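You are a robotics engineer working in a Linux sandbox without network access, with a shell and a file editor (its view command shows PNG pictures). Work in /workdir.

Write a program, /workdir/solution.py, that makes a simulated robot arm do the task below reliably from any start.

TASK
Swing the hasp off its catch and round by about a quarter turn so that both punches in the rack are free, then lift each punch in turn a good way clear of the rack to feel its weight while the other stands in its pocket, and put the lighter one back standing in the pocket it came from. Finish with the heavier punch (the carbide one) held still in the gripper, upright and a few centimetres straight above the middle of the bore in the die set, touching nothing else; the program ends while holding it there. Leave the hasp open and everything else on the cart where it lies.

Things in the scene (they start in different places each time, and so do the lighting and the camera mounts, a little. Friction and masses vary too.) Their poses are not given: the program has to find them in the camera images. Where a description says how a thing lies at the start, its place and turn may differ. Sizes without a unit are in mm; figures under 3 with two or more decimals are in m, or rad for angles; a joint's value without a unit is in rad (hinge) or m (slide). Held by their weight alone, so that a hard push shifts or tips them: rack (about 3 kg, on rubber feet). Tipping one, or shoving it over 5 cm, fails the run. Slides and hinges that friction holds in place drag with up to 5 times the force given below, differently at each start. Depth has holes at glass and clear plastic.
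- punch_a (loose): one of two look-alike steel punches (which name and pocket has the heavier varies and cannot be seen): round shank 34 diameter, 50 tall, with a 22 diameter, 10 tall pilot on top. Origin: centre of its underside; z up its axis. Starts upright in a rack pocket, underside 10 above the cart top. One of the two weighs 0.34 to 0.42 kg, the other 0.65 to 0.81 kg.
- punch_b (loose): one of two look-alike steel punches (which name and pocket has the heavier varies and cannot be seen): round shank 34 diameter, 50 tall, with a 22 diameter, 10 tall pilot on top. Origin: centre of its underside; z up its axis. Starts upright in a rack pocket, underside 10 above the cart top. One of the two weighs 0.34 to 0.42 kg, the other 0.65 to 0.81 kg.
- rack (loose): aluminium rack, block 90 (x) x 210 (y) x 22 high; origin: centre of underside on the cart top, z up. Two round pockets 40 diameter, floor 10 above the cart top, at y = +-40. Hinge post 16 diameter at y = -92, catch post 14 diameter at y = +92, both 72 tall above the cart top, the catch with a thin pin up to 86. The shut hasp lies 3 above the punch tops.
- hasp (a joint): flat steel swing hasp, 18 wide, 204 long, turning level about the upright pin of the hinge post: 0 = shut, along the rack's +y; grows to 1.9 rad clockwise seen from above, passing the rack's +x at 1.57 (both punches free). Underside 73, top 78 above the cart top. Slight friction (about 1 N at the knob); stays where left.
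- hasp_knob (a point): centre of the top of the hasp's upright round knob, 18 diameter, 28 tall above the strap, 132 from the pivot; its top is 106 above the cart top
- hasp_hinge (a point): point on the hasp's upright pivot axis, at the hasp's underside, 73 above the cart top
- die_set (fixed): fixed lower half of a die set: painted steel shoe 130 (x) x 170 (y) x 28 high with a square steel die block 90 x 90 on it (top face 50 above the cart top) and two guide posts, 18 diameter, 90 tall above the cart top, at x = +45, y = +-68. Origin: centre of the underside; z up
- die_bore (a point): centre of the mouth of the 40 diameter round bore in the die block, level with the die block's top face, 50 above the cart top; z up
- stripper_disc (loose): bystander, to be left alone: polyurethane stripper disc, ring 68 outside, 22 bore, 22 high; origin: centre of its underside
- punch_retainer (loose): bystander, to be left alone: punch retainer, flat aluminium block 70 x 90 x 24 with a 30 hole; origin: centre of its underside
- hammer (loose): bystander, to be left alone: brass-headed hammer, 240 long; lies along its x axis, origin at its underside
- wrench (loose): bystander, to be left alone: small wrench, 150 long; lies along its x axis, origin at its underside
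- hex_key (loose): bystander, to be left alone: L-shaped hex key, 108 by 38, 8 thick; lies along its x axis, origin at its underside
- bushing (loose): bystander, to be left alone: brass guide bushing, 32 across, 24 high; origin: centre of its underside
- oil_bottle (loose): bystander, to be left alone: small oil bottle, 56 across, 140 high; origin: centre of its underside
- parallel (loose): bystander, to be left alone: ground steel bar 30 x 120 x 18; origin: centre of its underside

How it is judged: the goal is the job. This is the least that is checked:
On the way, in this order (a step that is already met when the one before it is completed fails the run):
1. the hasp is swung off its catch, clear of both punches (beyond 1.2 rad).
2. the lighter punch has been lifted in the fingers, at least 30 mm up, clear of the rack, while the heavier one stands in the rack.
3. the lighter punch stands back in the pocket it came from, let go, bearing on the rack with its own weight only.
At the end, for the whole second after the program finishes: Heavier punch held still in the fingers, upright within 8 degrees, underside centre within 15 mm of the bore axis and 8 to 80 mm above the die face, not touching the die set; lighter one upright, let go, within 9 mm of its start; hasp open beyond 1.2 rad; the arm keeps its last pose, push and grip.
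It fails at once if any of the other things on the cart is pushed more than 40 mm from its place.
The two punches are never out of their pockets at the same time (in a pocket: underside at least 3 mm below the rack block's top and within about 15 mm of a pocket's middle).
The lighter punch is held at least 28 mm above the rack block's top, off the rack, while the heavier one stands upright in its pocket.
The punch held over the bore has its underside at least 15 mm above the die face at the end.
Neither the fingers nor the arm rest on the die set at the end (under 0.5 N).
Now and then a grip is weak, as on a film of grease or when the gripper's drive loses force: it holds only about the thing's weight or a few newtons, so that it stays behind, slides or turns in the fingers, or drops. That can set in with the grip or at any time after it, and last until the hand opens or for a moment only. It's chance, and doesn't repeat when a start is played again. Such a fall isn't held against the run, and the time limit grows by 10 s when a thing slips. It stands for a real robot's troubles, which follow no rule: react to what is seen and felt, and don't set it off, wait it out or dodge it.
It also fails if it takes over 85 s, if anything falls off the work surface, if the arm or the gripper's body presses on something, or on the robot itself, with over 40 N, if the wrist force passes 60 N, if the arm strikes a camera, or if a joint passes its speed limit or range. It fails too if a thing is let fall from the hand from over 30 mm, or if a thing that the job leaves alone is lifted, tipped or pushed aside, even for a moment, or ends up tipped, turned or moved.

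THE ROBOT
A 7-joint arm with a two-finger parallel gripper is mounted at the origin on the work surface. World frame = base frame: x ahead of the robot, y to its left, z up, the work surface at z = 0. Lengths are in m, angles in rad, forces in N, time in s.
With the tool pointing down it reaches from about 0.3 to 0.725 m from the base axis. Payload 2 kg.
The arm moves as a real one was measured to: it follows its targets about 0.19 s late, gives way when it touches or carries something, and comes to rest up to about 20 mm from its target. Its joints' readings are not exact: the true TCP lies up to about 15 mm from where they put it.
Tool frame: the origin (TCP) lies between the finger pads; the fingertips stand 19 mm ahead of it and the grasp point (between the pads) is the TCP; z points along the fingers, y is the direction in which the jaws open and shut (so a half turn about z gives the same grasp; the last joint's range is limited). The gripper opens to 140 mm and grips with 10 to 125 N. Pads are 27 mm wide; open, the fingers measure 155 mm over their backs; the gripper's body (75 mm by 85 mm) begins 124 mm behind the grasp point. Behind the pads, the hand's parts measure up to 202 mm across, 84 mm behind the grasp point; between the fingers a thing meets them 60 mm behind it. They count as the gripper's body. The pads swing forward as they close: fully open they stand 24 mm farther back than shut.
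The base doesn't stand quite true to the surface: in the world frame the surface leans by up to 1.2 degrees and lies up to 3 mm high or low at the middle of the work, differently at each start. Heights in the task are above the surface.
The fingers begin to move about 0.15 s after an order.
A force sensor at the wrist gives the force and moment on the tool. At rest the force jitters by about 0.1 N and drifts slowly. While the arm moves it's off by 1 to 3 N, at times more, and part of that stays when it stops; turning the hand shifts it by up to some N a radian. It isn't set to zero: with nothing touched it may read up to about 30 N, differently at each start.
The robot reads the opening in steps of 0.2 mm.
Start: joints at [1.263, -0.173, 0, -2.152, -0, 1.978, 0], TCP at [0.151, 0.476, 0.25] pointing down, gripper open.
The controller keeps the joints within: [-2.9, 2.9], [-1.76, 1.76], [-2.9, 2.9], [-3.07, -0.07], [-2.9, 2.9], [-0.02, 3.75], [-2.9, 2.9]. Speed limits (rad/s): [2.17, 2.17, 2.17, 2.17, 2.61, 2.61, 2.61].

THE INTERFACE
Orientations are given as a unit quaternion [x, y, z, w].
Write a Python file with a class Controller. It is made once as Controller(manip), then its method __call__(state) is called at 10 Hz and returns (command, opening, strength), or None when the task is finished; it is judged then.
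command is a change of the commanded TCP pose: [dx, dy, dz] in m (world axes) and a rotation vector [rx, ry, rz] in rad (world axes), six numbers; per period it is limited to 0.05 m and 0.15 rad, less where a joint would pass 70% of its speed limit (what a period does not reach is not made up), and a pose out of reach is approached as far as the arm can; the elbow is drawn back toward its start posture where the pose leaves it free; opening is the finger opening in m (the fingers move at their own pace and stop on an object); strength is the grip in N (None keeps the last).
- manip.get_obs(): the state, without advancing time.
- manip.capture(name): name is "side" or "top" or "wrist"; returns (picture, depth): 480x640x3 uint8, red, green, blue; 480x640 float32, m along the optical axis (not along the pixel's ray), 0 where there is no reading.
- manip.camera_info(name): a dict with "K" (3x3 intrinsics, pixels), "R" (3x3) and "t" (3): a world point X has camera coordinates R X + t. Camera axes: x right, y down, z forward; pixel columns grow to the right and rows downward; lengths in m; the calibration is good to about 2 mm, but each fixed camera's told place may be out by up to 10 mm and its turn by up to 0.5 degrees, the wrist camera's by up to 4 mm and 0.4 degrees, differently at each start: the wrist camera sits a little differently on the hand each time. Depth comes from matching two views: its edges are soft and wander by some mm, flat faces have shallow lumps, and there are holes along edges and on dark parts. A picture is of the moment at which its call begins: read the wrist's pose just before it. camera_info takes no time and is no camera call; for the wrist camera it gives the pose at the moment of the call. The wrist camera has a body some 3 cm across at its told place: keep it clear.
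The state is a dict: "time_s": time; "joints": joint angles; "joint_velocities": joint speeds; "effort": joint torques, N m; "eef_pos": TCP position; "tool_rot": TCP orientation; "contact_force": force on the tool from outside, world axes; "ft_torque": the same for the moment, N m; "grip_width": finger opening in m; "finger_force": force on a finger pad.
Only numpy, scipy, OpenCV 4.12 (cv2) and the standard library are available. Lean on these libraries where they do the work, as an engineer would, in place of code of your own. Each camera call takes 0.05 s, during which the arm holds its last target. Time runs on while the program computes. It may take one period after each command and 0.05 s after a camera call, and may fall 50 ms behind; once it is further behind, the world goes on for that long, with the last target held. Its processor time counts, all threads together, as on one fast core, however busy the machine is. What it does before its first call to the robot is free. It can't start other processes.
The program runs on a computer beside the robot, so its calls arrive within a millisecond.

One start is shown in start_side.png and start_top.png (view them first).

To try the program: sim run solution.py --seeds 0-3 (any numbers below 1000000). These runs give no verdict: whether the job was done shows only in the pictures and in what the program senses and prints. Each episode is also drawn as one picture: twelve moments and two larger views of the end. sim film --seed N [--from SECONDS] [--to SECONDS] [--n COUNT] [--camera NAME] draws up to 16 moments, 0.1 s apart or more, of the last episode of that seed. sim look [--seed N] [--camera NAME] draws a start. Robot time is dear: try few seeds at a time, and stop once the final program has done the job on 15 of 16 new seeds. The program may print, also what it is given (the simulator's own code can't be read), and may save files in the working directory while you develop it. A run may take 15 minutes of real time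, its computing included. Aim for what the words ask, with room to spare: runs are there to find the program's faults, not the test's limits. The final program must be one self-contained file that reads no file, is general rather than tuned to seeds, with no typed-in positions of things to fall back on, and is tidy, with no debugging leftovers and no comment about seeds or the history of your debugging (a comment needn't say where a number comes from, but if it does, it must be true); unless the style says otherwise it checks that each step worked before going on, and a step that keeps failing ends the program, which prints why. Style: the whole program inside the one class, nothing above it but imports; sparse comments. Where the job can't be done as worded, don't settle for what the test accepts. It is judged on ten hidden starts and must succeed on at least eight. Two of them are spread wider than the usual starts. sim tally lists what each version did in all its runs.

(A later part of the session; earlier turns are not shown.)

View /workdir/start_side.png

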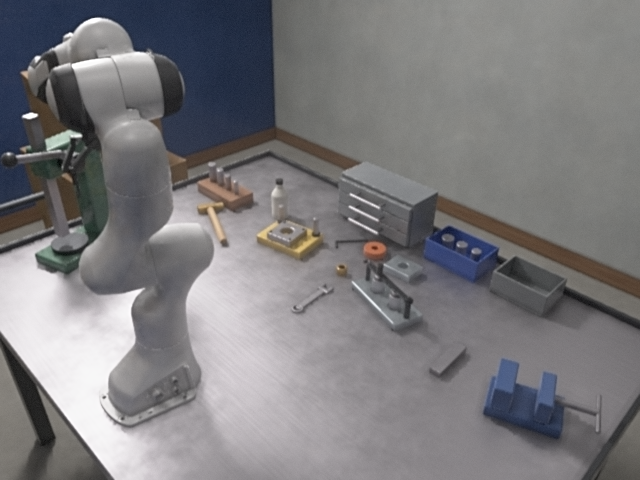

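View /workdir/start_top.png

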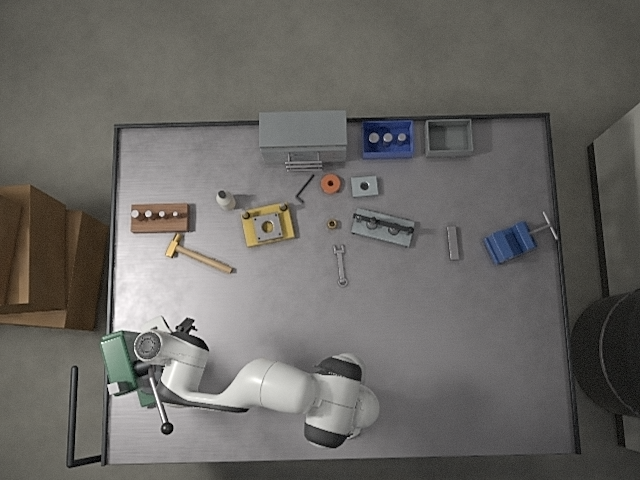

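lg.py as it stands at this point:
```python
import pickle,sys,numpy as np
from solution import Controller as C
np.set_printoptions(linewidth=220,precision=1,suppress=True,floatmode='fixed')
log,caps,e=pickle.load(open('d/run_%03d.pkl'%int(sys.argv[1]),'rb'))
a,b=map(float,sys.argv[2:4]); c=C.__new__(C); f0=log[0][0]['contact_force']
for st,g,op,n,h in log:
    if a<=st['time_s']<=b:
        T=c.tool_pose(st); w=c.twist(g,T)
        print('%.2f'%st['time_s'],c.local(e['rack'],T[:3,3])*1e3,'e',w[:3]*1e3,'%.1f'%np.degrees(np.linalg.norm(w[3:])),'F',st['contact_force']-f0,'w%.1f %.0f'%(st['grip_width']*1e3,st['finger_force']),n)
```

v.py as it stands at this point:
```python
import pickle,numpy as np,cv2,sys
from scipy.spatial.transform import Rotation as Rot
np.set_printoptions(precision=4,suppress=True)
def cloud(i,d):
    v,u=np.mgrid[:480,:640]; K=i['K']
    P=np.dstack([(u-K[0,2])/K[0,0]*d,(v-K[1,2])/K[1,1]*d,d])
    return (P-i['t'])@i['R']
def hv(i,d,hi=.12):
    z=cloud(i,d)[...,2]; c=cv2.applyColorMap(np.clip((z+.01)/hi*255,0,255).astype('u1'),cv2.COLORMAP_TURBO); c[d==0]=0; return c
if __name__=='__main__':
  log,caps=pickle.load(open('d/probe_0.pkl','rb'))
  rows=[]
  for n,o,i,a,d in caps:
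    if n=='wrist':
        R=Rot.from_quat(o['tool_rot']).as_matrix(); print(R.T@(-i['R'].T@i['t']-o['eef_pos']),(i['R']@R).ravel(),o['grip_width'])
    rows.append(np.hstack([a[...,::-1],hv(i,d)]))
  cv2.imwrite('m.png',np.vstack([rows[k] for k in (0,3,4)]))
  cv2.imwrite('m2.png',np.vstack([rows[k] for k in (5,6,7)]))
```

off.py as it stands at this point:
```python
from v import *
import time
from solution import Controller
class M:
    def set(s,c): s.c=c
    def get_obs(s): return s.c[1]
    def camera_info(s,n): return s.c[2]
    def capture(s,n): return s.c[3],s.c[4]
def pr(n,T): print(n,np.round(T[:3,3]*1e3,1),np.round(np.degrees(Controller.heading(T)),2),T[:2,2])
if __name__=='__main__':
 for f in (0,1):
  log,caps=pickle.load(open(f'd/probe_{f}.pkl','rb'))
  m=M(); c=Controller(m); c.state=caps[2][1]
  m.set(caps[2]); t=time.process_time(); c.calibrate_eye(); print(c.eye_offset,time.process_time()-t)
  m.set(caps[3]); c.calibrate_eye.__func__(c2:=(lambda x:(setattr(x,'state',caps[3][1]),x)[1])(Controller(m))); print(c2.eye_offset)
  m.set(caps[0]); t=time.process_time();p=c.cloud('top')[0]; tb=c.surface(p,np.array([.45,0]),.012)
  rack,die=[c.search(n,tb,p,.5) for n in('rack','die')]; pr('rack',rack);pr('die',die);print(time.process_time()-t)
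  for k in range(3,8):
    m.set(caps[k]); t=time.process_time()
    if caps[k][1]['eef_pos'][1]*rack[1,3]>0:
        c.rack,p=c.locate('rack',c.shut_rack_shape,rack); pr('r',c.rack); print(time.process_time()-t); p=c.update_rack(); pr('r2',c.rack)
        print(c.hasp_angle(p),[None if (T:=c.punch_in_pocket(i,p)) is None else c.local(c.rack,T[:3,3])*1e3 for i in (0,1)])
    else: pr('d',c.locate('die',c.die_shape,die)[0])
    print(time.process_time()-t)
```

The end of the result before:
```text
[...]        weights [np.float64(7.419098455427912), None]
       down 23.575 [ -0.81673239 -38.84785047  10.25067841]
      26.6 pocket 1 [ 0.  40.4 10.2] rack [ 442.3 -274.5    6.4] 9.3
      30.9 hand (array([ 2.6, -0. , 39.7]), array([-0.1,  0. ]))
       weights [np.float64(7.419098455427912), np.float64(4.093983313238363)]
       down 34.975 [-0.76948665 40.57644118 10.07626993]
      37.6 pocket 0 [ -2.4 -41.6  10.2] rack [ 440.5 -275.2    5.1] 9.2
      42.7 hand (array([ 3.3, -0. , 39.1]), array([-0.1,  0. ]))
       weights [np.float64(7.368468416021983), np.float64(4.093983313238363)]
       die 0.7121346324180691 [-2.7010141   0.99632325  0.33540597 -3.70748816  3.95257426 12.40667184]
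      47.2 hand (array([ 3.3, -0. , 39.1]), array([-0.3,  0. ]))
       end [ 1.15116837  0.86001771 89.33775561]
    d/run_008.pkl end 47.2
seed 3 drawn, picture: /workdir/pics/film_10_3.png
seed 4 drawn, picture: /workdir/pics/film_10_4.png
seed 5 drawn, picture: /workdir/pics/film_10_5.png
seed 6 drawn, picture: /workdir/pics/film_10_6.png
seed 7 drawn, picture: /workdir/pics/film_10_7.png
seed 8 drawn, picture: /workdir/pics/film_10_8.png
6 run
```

```bash
cd /workdir; python3 lg.py 6 30.8 34; echo; python3 lg.py 9 30.3 32.5; echo;  python3 lg.py 7 18 27.5; python3 - <<'E'
import pickle,cv2,numpy as np
from v import *
log,caps,e=pickle.load(open('d/run_006.pkl','rb'))
c=caps[-11:]
ims=[x[3][120:420,150:450,::-1] for x in c]+[hv(c[-1][2],c[-1][4])[120:420,150:450]]
cv2.imwrite('m.png',np.vstack([np.hstack(ims[i:i+4]) for i in (0,4,8)]))
E
```

View /workdir/m.png

```text
30.83 [ 0.8 40.2 48.1] e [ 0.9 -0.3 -1.3] 0.7 F [0.2 0.5 0.0] w60.1 0 weigh/grasp/vertical_force/wait
30.93 [ 0.8 40.2 48.1] e [ 0.9 -0.4 -1.3] 0.7 F [ 0.3  0.5 -0.3] w60.1 0 weigh/grasp/vertical_force/wait
31.03 [ 0.8 40.2 48.1] e [ 0.9 -0.4 -1.3] 0.7 F [ 0.2  0.3 -0.2] w60.1 0 weigh/grasp/vertical_force/wait
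31.13 [ 0.8 40.2 48.1] e [ 0.9 -0.3 -1.4] 0.7 F [ 0.3  0.5 -0.2] w60.1 0 weigh/grasp/vertical_force/wait
31.23 [ 0.8 40.2 48.1] e [ 0.9 -0.3 -1.3] 0.7 F [ 0.2  0.4 -0.2] w60.1 0 weigh/grasp/fingers/wait
31.33 [ 0.8 40.2 48.1] e [ 0.9 -0.3 -1.3] 0.7 F [ 0.3  0.4 -0.1] w60.1 0 weigh/grasp/fingers/wait
31.43 [ 0.8 40.2 48.1] e [ 0.9 -0.3 -1.4] 0.7 F [ 0.1  0.4 -0.3] w50.1 0 weigh/grasp/fingers/wait
31.53 [ 0.7 40.2 48.7] e [ 0.8 -0.3 -0.7] 0.6 F [ 1.8 -0.7 -3.8] w31.2 60 weigh/grasp/fingers/wait
31.63 [ 0.4 40.4 48.4] e [ 0.5 -0.1 -2.9] 0.6 F [-0.2  0.1  0.5] w31.2 60 weigh/move/follow
31.73 [ 0.4 40.3 48.5] e [ 0.5 -0.3 -7.8] 0.6 F [-0.3  0.0  0.4] w31.2 60 weigh/move/follow
31.83 [ 0.5 40.3 48.5] e [  0.5  -0.4 -15.0] 0.6 F [ 0.4 -0.0 -1.3] w31.2 60 weigh/move/follow
31.93 [ 0.5 40.3 48.7] e [  0.5  -0.5 -23.4] 0.6 F [ 0.6 -0.1 -3.9] w31.2 60 weigh/move/follow
32.03 [ 0.8 40.4 49.2] e [  0.8  -0.6 -31.8] 0.6 F [-0.3  0.1 -5.5] w31.2 59 weigh/move/follow
32.13 [ 1.8 40.5 52.4] e [  1.7  -0.8 -37.1] 0.4 F [-0.1  0.3 -7.0] w31.0 59 weigh/move/follow
32.23 [ 1.8 40.5 59.9] e [  1.8  -0.6 -29.5] 0.4 F [ 0.7 -0.5 -6.2] w30.4 59 wait
32.38 [ 1.1 40.1 77.1] e [  1.1  -0.4 -12.4] 0.4 F [ 0.1  0.0 -4.3] w28.7 59 wait
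32.53 [ 1.0 40.0 89.3] e [ 0.9 -0.3 -0.2] 0.6 F [-0.4 -0.0 -4.1] w15.8 59 wait
32.68 [ 1.0 40.0 90.8] e [ 0.9 -0.2  1.3] 0.6 F [ 0.8  0.1 -2.3] w14.6 59 wait
32.83 [ 1.0 40.1 90.8] e [ 0.9 -0.2  1.4] 0.6 F [ 0.8  0.1 -2.2] w14.6 59 wait
32.98 [ 1.0 40.0 90.8] e [ 0.9 -0.2  1.3] 0.6 F [ 0.7  0.1 -2.3] w14.6 59 wait
33.13 [ 1.0 40.0 90.8] e [ 0.9 -0.2  1.3] 0.6 F [ 0.9  0.1 -2.4] w14.6 59 wait
33.28 [ 1.0 40.0 90.9] e [ 1.0 -0.2  1.4] 0.6 F [ 0.8  0.1 -2.3] w14.6 59 wait
33.43 [ 1.0 40.0 90.9] e [ 1.0 -0.2  1.4] 0.6 F [ 0.7  0.1 -2.3] w14.6 59 release/fingers/wait
33.58 [ 1.0 40.0 90.9] e [ 1.0 -0.2  1.4] 0.6 F [ 0.8  0.1 -2.2] w14.6 59 release/fingers/wait
33.68 [ 1.8 39.7 95.2] e [ 1.7 -0.5  5.7] 0.7 F [ 2.9 -0.6  3.9] w24.6 0 release/fingers/wait
33.78 [  3.4  39.3 102.4] e [ 3.2 -1.1 12.9] 1.1 F [0.6 0.3 1.6] w49.5 0 release/fingers/wait
33.88 [  3.0  39.3 102.5] e [ 2.8 -1.0 13.1] 1.1 F [0.7 0.2 0.1] w60.1 0 release/fingers/wait
33.98 [  2.0  39.4 101.6] e [ 1.8 -0.9  7.4] 1.0 F [ 0.2 -0.1  0.2] w60.1 0 look_at_pocket/rise/move/follow

30.36 [ 2.4 40.8 48.8] e [ 0.5  0.0 -0.4] 0.8 F [-0.3  0.0  0.1] w60.1 0 weigh/grasp/vertical_force/wait
30.46 [ 2.4 40.8 48.8] e [ 0.5 -0.0 -0.4] 0.8 F [-0.2  0.2  0.2] w60.1 0 weigh/grasp/fingers/wait
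30.56 [ 2.4 40.8 48.8] e [ 0.6 -0.0 -0.4] 0.8 F [-0.4  0.1  0.1] w60.1 0 weigh/grasp/fingers/wait
30.66 [ 2.4 40.8 48.8] e [ 0.6 -0.0 -0.4] 0.8 F [-0.3  0.2 -0.0] w50.1 0 weigh/grasp/fingers/wait
30.76 [ 2.8 41.3 49.5] e [1.2 0.3 0.3] 0.8 F [-2.9  1.1 -1.8] w30.8 59 weigh/grasp/fingers/wait
30.86 [ 2.4 41.6 49.3] e [ 0.9  0.7 -1.7] 0.8 F [-0.6  0.1 -0.2] w30.8 60 weigh/move/follow
30.96 [ 2.5 41.5 49.3] e [ 1.1  0.6 -6.6] 0.8 F [-0.6  0.3  0.5] w30.8 60 weigh/move/follow
31.06 [ 2.6 41.6 49.4] e [  1.4   0.5 -13.7] 0.8 F [-0.6  0.1 -0.0] w30.8 60 weigh/move/follow
31.16 [ 2.6 41.6 49.5] e [  1.7   0.5 -22.0] 0.8 F [-0.4  0.1 -2.2] w30.8 60 weigh/move/follow
31.26 [ 2.9 41.8 50.0] e [  2.2   0.6 -30.5] 0.7 F [-1.2 -0.1 -3.6] w30.8 59 weigh/move/follow
31.36 [ 2.9 42.4 53.1] e [  2.7   1.0 -35.9] 0.7 F [-0.6 -0.4 -4.2] w30.6 59 weigh/move/follow
31.46 [ 3.2 43.0 61.0] e [  2.9   1.4 -28.1] 0.7 F [-0.4  0.5 -3.9] w30.0 59 wait
31.61 [ 3.5 43.9 79.0] e [  2.9   1.9 -10.1] 0.6 F [ 5.3 -3.2  1.4] w21.8 4 wait
31.76 [ 4.9 46.4 95.2] e [4.7 3.5 6.3] 0.9 F [-0.1  0.5  1.8] w0.2 0 wait
31.91 [ 6.2 46.5 99.4] e [ 5.9  3.0 10.5] 1.1 F [-0.3  0.3 -0.4] w0.0 0 wait
32.06 [ 6.5 45.7 99.2] e [ 5.9  2.2 10.2] 1.0 F [-0.1 -0.1  0.2] w0.0 0 wait
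32.21 [ 6.5 45.6 99.1] e [ 5.8  2.1 10.2] 1.0 F [-0.0  0.1  0.3] w0.0 0 wait
32.36 [ 6.5 45.6 99.1] e [ 5.8  2.1 10.2] 1.0 F [-0.1  0.0  0.1] w0.0 0 wait

18.07 [  0.2 -42.3 135.6] e [-1.0 -0.5  0.6] 0.8 F [-0.1 -0.2 -0.1] w75.1 0 wait
18.22 [  0.3 -42.2 135.6] e [-0.9 -0.5  2.7] 0.8 F [ 0.2 -0.2 -0.1] w75.1 0 weigh/grasp/move/follow
18.32 [  0.4 -42.2 135.6] e [-1.0 -0.5  8.5] 0.8 F [ 0.2  0.0 -0.1] w75.1 0 weigh/grasp/move/follow
18.42 [  0.6 -42.0 135.6] e [-1.0 -0.5 17.1] 0.7 F [-0.1 -0.1 -0.1] w65.1 0 weigh/grasp/move/follow
18.52 [  1.1 -41.9 134.5] e [-0.8 -0.5 26.5] 0.7 F [ 0.7 -0.5  0.9] w60.1 0 weigh/grasp/move/follow
18.62 [  1.3 -41.7 130.0] e [-0.6 -0.4 33.6] 0.7 F [0.5 0.3 0.4] w60.1 0 weigh/grasp/move/follow
18.72 [  1.1 -41.4 121.2] e [-0.8 -0.4 36.8] 0.7 F [-0.4  0.1 -0.2] w60.1 0 weigh/grasp/move/follow
18.82 [  0.5 -41.1 109.1] e [-1.2 -0.3 36.1] 0.8 F [-0.2 -0.2  0.0] w60.1 0 weigh/grasp/move/follow
18.92 [ -0.3 -40.7  95.3] e [-1.7 -0.3 32.3] 0.9 F [ 0.3 -0.2  0.2] w60.1 0 weigh/grasp/move/follow
19.02 [ -0.9 -40.4  81.8] e [-1.9 -0.1 26.7] 0.9 F [-0.4  0.2 -0.5] w60.1 0 weigh/grasp/move/follow
19.12 [ -1.1 -40.1  70.0] e [-1.8  0.0 19.8] 1.0 F [-0.4 -0.2 -0.5] w60.1 0 weigh/grasp/move/follow
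19.22 [ -0.9 -39.8  60.7] e [-1.3  0.2 11.5] 1.0 F [-0.1 -0.4 -0.7] w60.1 0 weigh/grasp/move/follow
19.32 [ -0.5 -39.6  54.1] e [-0.7  0.5  5.0] 1.1 F [ 0.5 -0.4 -1.1] w60.1 0 weigh/grasp/settle
19.42 [ -0.5 -39.6  50.3] e [-0.4  0.4  1.2] 1.1 F [-0.2 -0.6 -0.5] w60.1 0 weigh/grasp/settle
19.52 [ -0.4 -39.7  49.3] e [-0.4  0.4  0.2] 1.0 F [ 0.0 -0.3 -0.6] w60.1 0 weigh/grasp/settle
19.62 [ -0.2 -39.8  49.3] e [-0.1  0.3  0.3] 1.0 F [-0.1 -0.2 -0.1] w60.1 0 weigh/grasp/settle
19.72 [ -0.2 -39.8  49.3] e [-0.1  0.3  0.3] 1.0 F [ 0.1 -0.1 -0.2] w60.1 0 weigh/grasp/settle
19.82 [ -0.1 -39.8  49.3] e [-0.0  0.3  0.2] 1.0 F [ 0.0 -0.3 -0.2] w60.1 0 weigh/grasp/settle
19.92 [ -0.1 -40.0  49.3] e [-0.0  0.1  0.2] 0.9 F [-0.1 -0.2 -0.2] w60.1 0 weigh/grasp/settle
20.02 [ -0.2 -40.1  49.2] e [-0.1  0.1  0.2] 0.9 F [ 0.0  0.0 -0.1] w60.1 0 weigh/grasp/settle
20.12 [ -0.1 -40.1  49.3] e [0.0 0.0 0.2] 0.9 F [-0.1 -0.1 -0.3] w60.1 0 weigh/grasp/settle
20.22 [ -0.1 -40.2  49.3] e [ 0.0 -0.1  0.2] 0.9 F [-0.1 -0.0 -0.2] w60.1 0 weigh/grasp/settle
20.32 [ -0.1 -40.2  49.3] e [ 0.0 -0.1  0.2] 0.9 F [-0.2 -0.0 -0.3] w60.1 0 weigh/grasp/vertical_force/wait
20.42 [ -0.1 -40.2  49.2] e [ 0.0 -0.1  0.2] 0.8 F [-0.1 -0.1 -0.4] w60.1 0 weigh/grasp/vertical_force/wait
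20.52 [ -0.1 -40.3  49.3] e [ 0.0 -0.2  0.2] 0.8 F [-0.2 -0.1 -0.2] w60.1 0 weigh/grasp/vertical_force/wait
20.62 [ -0.1 -40.3  49.3] e [ 0.1 -0.2  0.2] 0.8 F [-0.1  0.0 -0.3] w60.1 0 weigh/grasp/vertical_force/wait
20.72 [ -0.1 -40.4  49.2] e [ 0.1 -0.3  0.2] 0.8 F [-0.3 -0.1 -0.2] w60.1 0 weigh/grasp/vertical_force/wait
20.82 [ -0.1 -40.5  49.2] e [ 0.1 -0.3  0.1] 0.8 F [-0.1 -0.0 -0.2] w60.1 0 weigh/grasp/fingers/wait
20.92 [ -0.1 -40.5  49.3] e [ 0.1 -0.4  0.2] 0.8 F [-0.1  0.0 -0.1] w60.1 0 weigh/grasp/fingers/wait
21.02 [ -0.1 -40.5  49.2] e [ 0.1 -0.4  0.1] 0.8 F [-0.2  0.1 -0.6] w50.1 0 weigh/grasp/fingers/wait
21.12 [  0.2 -40.5  49.7] e [ 0.4 -0.3  0.6] 0.7 F [ 2.2  0.8 -4.2] w30.8 60 weigh/grasp/fingers/wait
21.22 [  0.4 -40.4  49.6] e [ 0.6 -0.2 -1.3] 0.7 F [-1.3 -0.2  2.5] w30.8 60 weigh/move/follow
21.32 [  0.4 -40.4  49.6] e [ 0.8 -0.2 -6.2] 0.7 F [-1.3 -0.2  2.3] w30.8 60 weigh/move/follow
21.42 [  0.4 -40.4  49.6] e [  1.1  -0.2 -13.3] 0.7 F [-1.2 -0.4  2.4] w30.8 60 weigh/move/follow
21.52 [  0.5 -40.4  49.7] e [  1.5  -0.2 -21.6] 0.7 F [-0.5 -0.1 -0.8] w30.8 60 weigh/move/follow
21.62 [  0.5 -40.3  49.8] e [  1.9  -0.2 -30.5] 0.6 F [-0.0 -0.3 -5.2] w30.8 60 weigh/move/follow
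21.72 [  0.6 -40.2  50.1] e [  2.3  -0.1 -38.7] 0.6 F [ 0.2 -0.1 -7.7] w30.8 60 weigh/move/follow
21.82 [ -0.0 -40.1  52.9] e [  1.8  -0.0 -43.4] 0.6 F [ 0.2 -0.3 -8.5] w30.8 60 weigh/move/follow
21.92 [ -0.3 -40.1  60.6] e [  1.5  -0.0 -41.1] 0.7 F [-0.3  0.6 -8.8] w30.8 60 weigh/move/follow
22.02 [  0.4 -40.1  72.1] e [  1.8   0.1 -32.0] 0.6 F [-0.1  0.7 -8.7] w30.8 60 weigh/move/follow
22.12 [  1.2 -40.1  84.4] e [  2.1   0.2 -19.7] 0.5 F [ 0.2 -1.1 -7.7] w30.8 60 weigh/move/follow
22.22 [  1.6 -40.3  94.9] e [ 2.0  0.2 -9.2] 0.4 F [ 0.0 -0.0 -7.4] w30.8 60 weigh/wait
22.32 [  1.0 -40.5 101.7] e [ 1.2 -0.1 -2.5] 0.4 F [-0.6  0.4 -6.9] w30.8 60 weigh/wait
22.42 [  0.3 -40.6 104.9] e [ 0.4 -0.3  0.7] 0.3 F [-0.3 -0.0 -6.7] w30.8 60 weigh/wait
22.52 [  0.0 -40.6 105.3] e [ 0.1 -0.3  1.1] 0.3 F [ 0.1  0.0 -8.1] w30.8 60 weigh/wait
22.62 [ -0.3 -40.6 105.2] e [-0.2 -0.3  1.0] 0.3 F [-0.0 -0.0 -7.5] w30.8 60 weigh/wait
22.72 [ -0.3 -40.6 105.2] e [-0.3 -0.3  1.0] 0.3 F [ 0.2  0.1 -7.7] w30.8 60 weigh/vertical_force/wait
22.82 [ -0.4 -40.5 105.2] e [-0.3 -0.3  1.0] 0.3 F [-0.0 -0.0 -7.8] w30.8 60 weigh/vertical_force/wait
22.92 [ -0.4 -40.5 105.2] e [-0.3 -0.3  1.0] 0.3 F [-0.0  0.0 -7.7] w30.8 60 weigh/vertical_force/wait
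23.02 [ -0.4 -40.6 105.2] e [-0.3 -0.3  1.0] 0.3 F [ 0.2 -0.0 -7.8] w30.8 60 weigh/vertical_force/wait
23.12 [ -0.4 -40.6 105.2] e [-0.3 -0.3  1.0] 0.3 F [ 0.2  0.1 -7.9] w30.8 60 weigh/vertical_force/wait
23.22 [ -0.3 -40.6 105.2] e [-0.4 -0.2  3.1] 0.3 F [ 0.2  0.0 -7.8] w30.8 60 put_back/move/follow
23.37 [ -0.3 -40.5 105.2] e [-0.8  0.6 11.9] 0.2 F [ 0.2  0.0 -7.6] w30.8 60 put_back/move/follow
23.47 [ -0.4 -40.6 105.1] e [-1.3  1.1 19.6] 0.2 F [ 0.3  0.3 -7.5] w30.8 60 put_back/move/follow
23.57 [ -1.8 -41.2 103.4] e [-2.9  1.0 25.6] 0.3 F [ 0.8  0.5 -7.2] w30.8 60 put_back/move/follow
23.67 [ -4.6 -42.3  98.3] e [-5.7  0.1 26.7] 0.8 F [ 0.1 -0.3 -7.0] w30.8 60 put_back/move/follow
23.77 [ -6.3 -43.3  90.2] e [-7.1 -0.8 22.2] 1.1 F [ 0.2 -0.2 -7.3] w30.8 60 put_back/move/follow
23.87 [ -6.2 -43.9  80.7] e [-6.6 -1.4 13.1] 1.2 F [ 0.3  0.8 -7.5] w30.8 60 put_back/move/follow
23.97 [ -5.2 -44.0  71.7] e [-5.1 -1.4  4.1] 1.2 F [ 0.4 -0.0 -8.1] w30.8 60 put_back/settle
24.07 [ -4.3 -44.0  65.2] e [-4.1 -1.3 -2.3] 1.2 F [ 0.8  0.4 -9.0] w30.8 60 put_back/settle
24.17 [ -3.9 -43.8  62.6] e [-3.5 -1.0 -4.8] 1.1 F [ 0.2 -0.1 -8.8] w30.8 60 put_back/settle
24.27 [ -3.1 -43.7  63.0] e [-2.8 -0.8 -4.4] 1.0 F [-0.4  0.4 -7.9] w30.8 60 put_back/settle
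24.37 [ -1.2 -43.3  64.4] e [-1.0 -0.3 -3.0] 0.9 F [ 0.1 -0.1 -7.7] w30.8 60 put_back/settle
24.47 [  0.7 -43.0  65.8] e [ 0.8  0.3 -1.5] 0.7 F [-0.1 -0.1 -7.4] w30.8 60 put_back/settle
24.57 [  1.8 -42.8  66.6] e [ 1.9  0.6 -0.7] 0.5 F [ 0.1  0.1 -7.5] w30.8 60 put_back/settle
24.67 [  2.0 -42.7  66.7] e [ 2.0  0.7 -0.5] 0.5 F [ 0.2 -0.2 -7.8] w30.8 60 put_back/settle
24.77 [  2.0 -42.7  66.7] e [ 2.0  0.7 -0.5] 0.5 F [ 0.0 -0.1 -7.9] w30.8 60 put_back/settle
24.87 [  2.0 -42.7  66.8] e [ 2.1  0.7 -0.5] 0.5 F [-0.0  0.1 -8.0] w30.8 60 put_back/settle
24.97 [  2.0 -42.6  66.7] e [ 2.0  0.8 -0.5] 0.5 F [ 0.1  0.0 -8.0] w30.8 60 put_back/settle
25.07 [  2.0 -42.6  66.7] e [ 2.0  0.8 -0.5] 0.5 F [ 0.1  0.1 -7.8] w30.8 60 put_back/settle
25.17 [  2.0 -42.6  66.7] e [ 2.0  0.8 -0.5] 0.5 F [ 0.1  0.1 -7.9] w30.8 60 put_back/settle
25.27 [  2.0 -42.6  66.8] e [ 2.1  0.8 -0.5] 0.5 F [ 0.2  0.1 -7.8] w30.8 60 put_back/settle
25.37 [  2.0 -42.6  66.8] e [ 2.0  0.8 -0.5] 0.5 F [ 0.3  0.1 -7.7] w30.8 60 put_back/settle
25.47 [  2.0 -42.7  66.8] e [2.0 0.7 0.0] 0.5 F [ 0.3  0.2 -7.8] w30.8 60 put_back/move/follow
25.57 [  2.0 -42.7  66.7] e [2.0 0.7 1.4] 0.5 F [ 0.1  0.2 -7.8] w30.8 60 put_back/move/follow
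25.67 [  2.0 -42.8  66.7] e [1.9 0.6 3.4] 0.5 F [ 0.3 -0.0 -7.8] w30.8 60 put_back/move/follow
25.77 [  1.9 -42.8  66.7] e [1.7 0.6 5.7] 0.5 F [ 0.3  0.1 -7.5] w30.8 60 put_back/move/follow
25.87 [  1.2 -43.0  66.2] e [1.0 0.4 7.6] 0.6 F [ 0.3 -0.3 -7.6] w30.8 60 put_back/move/follow
25.97 [ -0.2 -43.3  65.0] e [-0.4 -0.1  8.8] 0.7 F [ 0.6 -0.0 -8.2] w30.8 60 put_back/move/follow
26.07 [ -1.6 -43.6  63.4] e [-1.8 -0.5  9.1] 0.8 F [ 0.0  0.3 -8.3] w30.8 60 put_back/move/follow
26.17 [ -2.7 -43.7  61.7] e [-2.9 -0.8  8.7] 0.8 F [ 0.6  0.3 -7.7] w30.8 60 put_back/move/follow
26.27 [ -3.4 -43.8  60.2] e [-3.6 -1.0  7.8] 0.7 F [-0.1  0.7 -7.0] w30.8 60 put_back/move/follow
26.37 [ -2.8 -43.3  59.1] e [-3.0 -0.4  7.4] 0.6 F [ 0.4  0.1 -7.6] w30.8 60 put_back
26.47 [ -2.6 -43.2  57.1] e [-2.8 -0.2  6.3] 0.6 F [ 0.4  0.4 -7.5] w30.8 60 put_back
26.57 [ -2.5 -43.4  54.5] e [-2.6 -0.4  4.5] 0.6 F [-0.1  0.1 -7.3] w30.8 60 put_back
26.67 [ -2.3 -43.3  51.9] e [-2.4 -0.4  2.7] 0.6 F [ 0.3  0.3 -7.6] w30.8 60 put_back
26.77 [ -2.3 -43.3  49.9] e [-2.3 -0.3  0.6] 0.6 F [-2.0 -1.2  1.2] w30.8 61 put_back/release/fingers/wait
26.87 [ -1.8 -43.3  49.9] e [-1.7 -0.3  0.7] 0.5 F [ 0.1  0.1 -7.0] w30.8 60 put_back/release/fingers/wait
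26.97 [ -1.4 -43.3  50.1] e [-1.4 -0.2  0.9] 0.5 F [-0.7 -0.3 -1.1] w40.8 0 put_back/release/fingers/wait
27.07 [  2.4 -42.8  52.7] e [2.2 0.7 3.7] 0.2 F [ 0.1 -0.6 -0.6] w59.7 0 put_back/release/fingers/wait
27.17 [  5.1 -42.5  55.0] e [5.0 1.3 0.8] 0.3 F [-0.0 -0.3 -0.2] w60.1 0 look_at_pocket/rise/move/follow
27.27 [  6.1 -42.4  55.8] e [  6.5   1.4 -11.3] 0.4 F [-0.1 -0.1 -0.3] w60.1 0 look_at_pocket/rise/move/follow
27.37 [  6.4 -42.4  56.3] e [  7.5   1.4 -26.9] 0.5 F [-0.2 -0.3 -0.5] w70.0 0 look_at_pocket/rise/move/follow
27.47 [  7.8 -42.1  59.2] e [  9.4   1.8 -39.1] 0.8 F [ 0.2 -0.1 -2.0] w75.1 0 look_at_pocket/rise/move/follow
```

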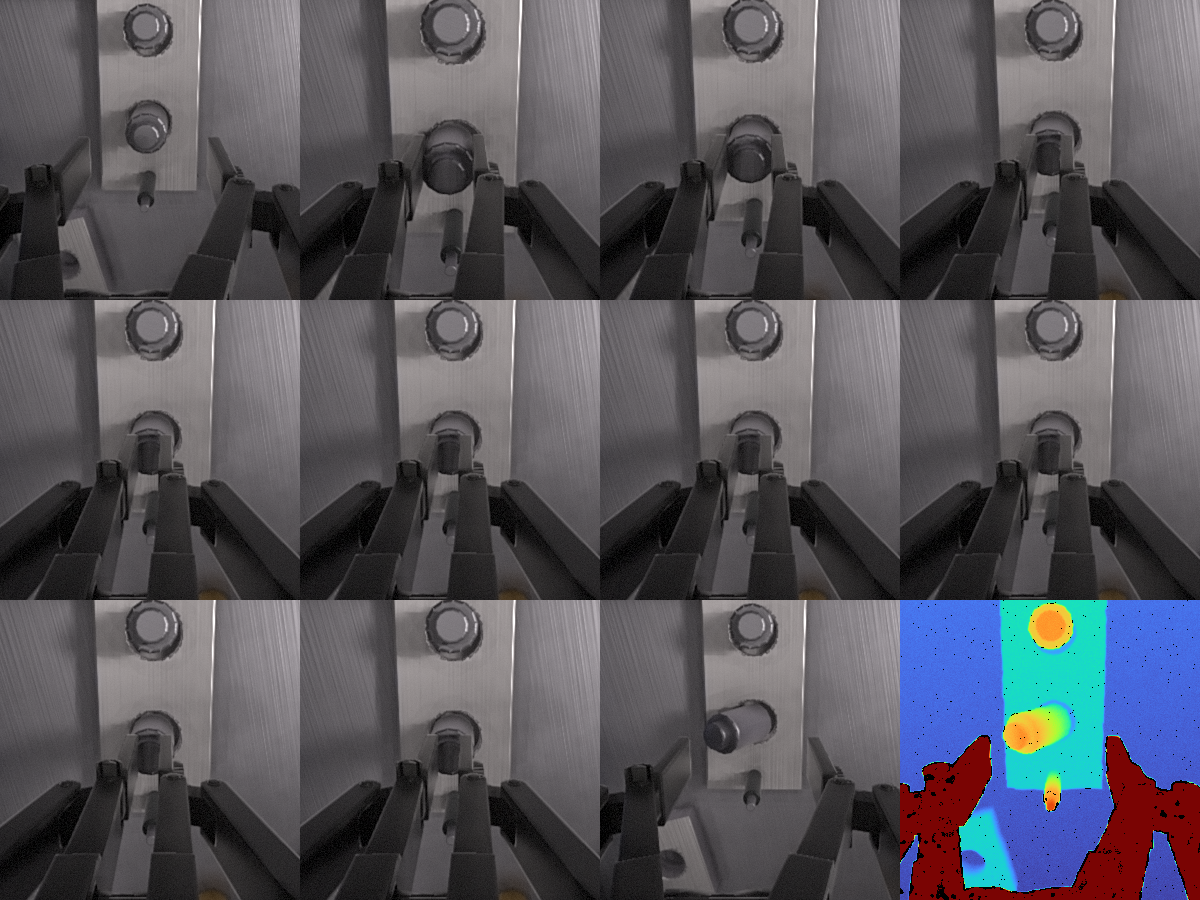

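```bash
cd /workdir; cat > b.py <<'E'
from off import *
np.set_printoptions(precision=1,linewidth=200)
ims=[]
for f in (4,5,7,8):
    log,caps,e=pickle.load(open(f'd/run_{f:03d}.pkl','rb'))
    m=M(); c=Controller(m); c.eye_offset=e['eye']; c.rack=e['rack']; print(f,e['eye']*1e3)
    for cp in caps[4:]:
        m.set(cp); o=cp[1]; T=c.tool_pose(o); tl=c.local(e['rack'],T[:3,3])
        if np.hypot(*tl[:2])>.1: continue
        c.held=np.linalg.inv(c.hand(np.eye(4),(0,0,.039),0)) if o['grip_width']<.04 else None
        c.rack=e['rack']; p=c.update_rack()
        s='%.1f tool %s rack %s'%(o['time_s'],tl*1e3,c.local(e['rack'],c.rack[:3,3])*1e3)
        for i in (0,1):
            h=c.punch_in_pocket(i,p); s+=' p%d %s'%(i,None if h is None else c.local(c.rack,h[:3,3])*1e3)
        if c.held is not None:
            h=c.punch_in_hand(); s+=' hand %s -> %s'%(h[:3,3]*1e3,c.local(c.rack,(T@h)[:3,3])*1e3)
            P=c.local(T,c.cloud('wrist')[0].reshape(-1,3)); P=P[abs(P[:,1])<.004]
            im=np.zeros((400,400,3),'u1'); g=np.stack(np.meshgrid((np.arange(400)-200)/4e3,[0],(np.arange(400)-160)/4e3,indexing='ij'),-1)[:,0]
            im[abs(c.punch_shape(c.local(h,g))).T<.0002]=(0,0,255)
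            for q in P: cv2.circle(im,(int(200+q[0]*4e3),int(160+q[2]*4e3)),0,(255,255,255))
            ims.append(im)
        print(s)
cv2.imwrite('m.png',np.hstack(ims[:4]))
E
python3 b.py
```

View /workdir/m.png

```text
4 [-0.7 -1.1  0. ]
5.8 tool [ -1.9 -28.5 200.3] rack [-2.3 -2.9 -1.4] p0 None p1 None
16.2 tool [ -2.8 -42.  134.3] rack [-3.  -1.1 -1.5] p0 [  0.1 -39.8  10.3] p1 [ 0.3 39.9 10.2]
20.5 tool [ -4.4 -40.8 104.5] rack [-2.8 -0.1 -1.4] p0 None p1 [ 0.  40.  10.2] hand [ 2.6 -0.  39.5] -> [ -1.7 -38.   66.4]
27.1 tool [ -5.   40.3 133. ] rack [-0.  -0.1 -0. ] p0 [ -1.6 -41.8  10.2] p1 [ 0.1 40.1 10.2]
31.4 tool [ -0.1  40.  105.5] rack [ 0.3  0.9 -0. ] p0 [ -1.9 -42.2  10.2] p1 None hand [ 2.3 -0.  39.7] -> [-0.3 41.6 65.8]
5 [-3.5 -0.9  0. ]
7.5 tool [  2.   26.4 196. ] rack [ 3.2 -1.3  0.3] p0 None p1 None
17.6 tool [  2.9 -42.  135.8] rack [ 0.1 -0.5 -0.2] p0 [ -0.1 -39.5  10.6] p1 [-0.3 40.6 10.5]
21.8 tool [ -0.6 -38.9 104.7] rack [-0.9  0.5  0.2] p0 None p1 [ 0.3 40.3 10.6] hand [ 1.4 -0.  38. ] -> [ -0.  -37.8  66.5]
28.9 tool [  0.8  39.9 135.1] rack [1.5 0.4 0.5] p0 [  2.  -42.7  10.5] p1 [-0.1 40.4 10.5]
33.8 tool [ -0.1  39.3 105.8] rack [0.4 1.4 0.6] p0 [  2.5 -43.   10.6] p1 None hand [ 0.9 -0.  38.1] -> [-0.4 39.1 66.9]
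40.8 tool [ -0.2 -40.2 135.1] rack [-0.1  0.1 -0. ] p0 [  1.9 -42.3  10.6] p1 [ 2.2 38.4 10.5]
45.1 tool [  0.3 -38.2 106. ] rack [-0.8  0.7  0.2] p0 None p1 [ 2.2 38.2 10.6] hand [ 1.7 -0.  39.3] -> [  1.  -37.4  66.4]
7 [-1.1  0.1  0. ]
7.1 tool [ -0.4 -35.4 193.3] rack [ 1.3 -2.1 -0.2] p0 None p1 None
18.1 tool [  0.2 -42.3 135.6] rack [-0.1 -0.4 -0.3] p0 [  0.1 -39.7  10.4] p1 [ 0.2 40.2 10.4]
23.2 tool [ -0.3 -40.6 105.2] rack [-0.7  0.6  0. ] p0 None p1 [ 0.3 40.3 10.4] hand [ 2.6 -0.  39.6] -> [  0.3 -38.4  65.6]
30.0 tool [  0.6  40.7 133.8] rack [1.7 0.8 0.9] p0 [  0.1 -43.4  10.4] p1 [ 0.1 40.  10.4]
34.5 tool [ -1.6  39.5 104.5] rack [1.2 1.7 0.9] p0 [  0.1 -43.3  10.3] p1 None hand [ 2.5 -0.  38.9] -> [-2.8 40.6 64.6]
41.9 tool [ -1.9 -40.5 135.4] rack [ 0.  0. -0.] p0 [ -0.6 -42.4  10.4] p1 [ 1.3 37.2 10.3]
47.0 tool [ -1.6 -39.8 105.2] rack [-0.9  0.7  0.1] p0 None p1 [ 1.8 37.1 10.4] hand [ 1.8 -0.  39. ] -> [ -1.1 -38.9  66.1]
8 [0.1 1.2 0. ]
5.6 tool [  5.   29.4 208.9] rack [ 1.  -2.   0.9] p0 None p1 None
15.2 tool [  0.2 -40.9 136.3] rack [-0.4 -0.2 -0.2] p0 [  0.  -39.6  10.3] p1 [-0.2 40.3 10.3]
19.5 tool [ -1.1 -41.4 105.6] rack [ 0.3  0.5 -0. ] p0 None p1 [-0.2 40.2 10.3] hand [ 2.8 -0.  39.7] -> [ -1.1 -39.   65.9]
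26.6 tool [ -1.3  39.8 134.5] rack [2.  0.4 1.3] p0 [ -1.6 -41.9  10.2] p1 [-0.  40.3 10.2]
30.9 tool [ -0.1  40.8 107.5] rack [2.7 1.5 1.3] p0 [ -1.7 -42.   10.2] p1 None hand [ 2.6 -0.  39.7] -> [-2.4 41.8 66.5]
37.6 tool [  3.3 -41.1 134.4] rack [-0.  0. -0.] p0 [ -2.4 -41.6  10.2] p1 [-1.7 37.6 10.3]
42.7 tool [ -1.7 -39.4 105.4] rack [0.5 0.7 0.1] p0 None p1 [-1.8 37.4 10.2] hand [ 3.3 -0.  39.1] -> [ -2.4 -36.8  66.3]
```

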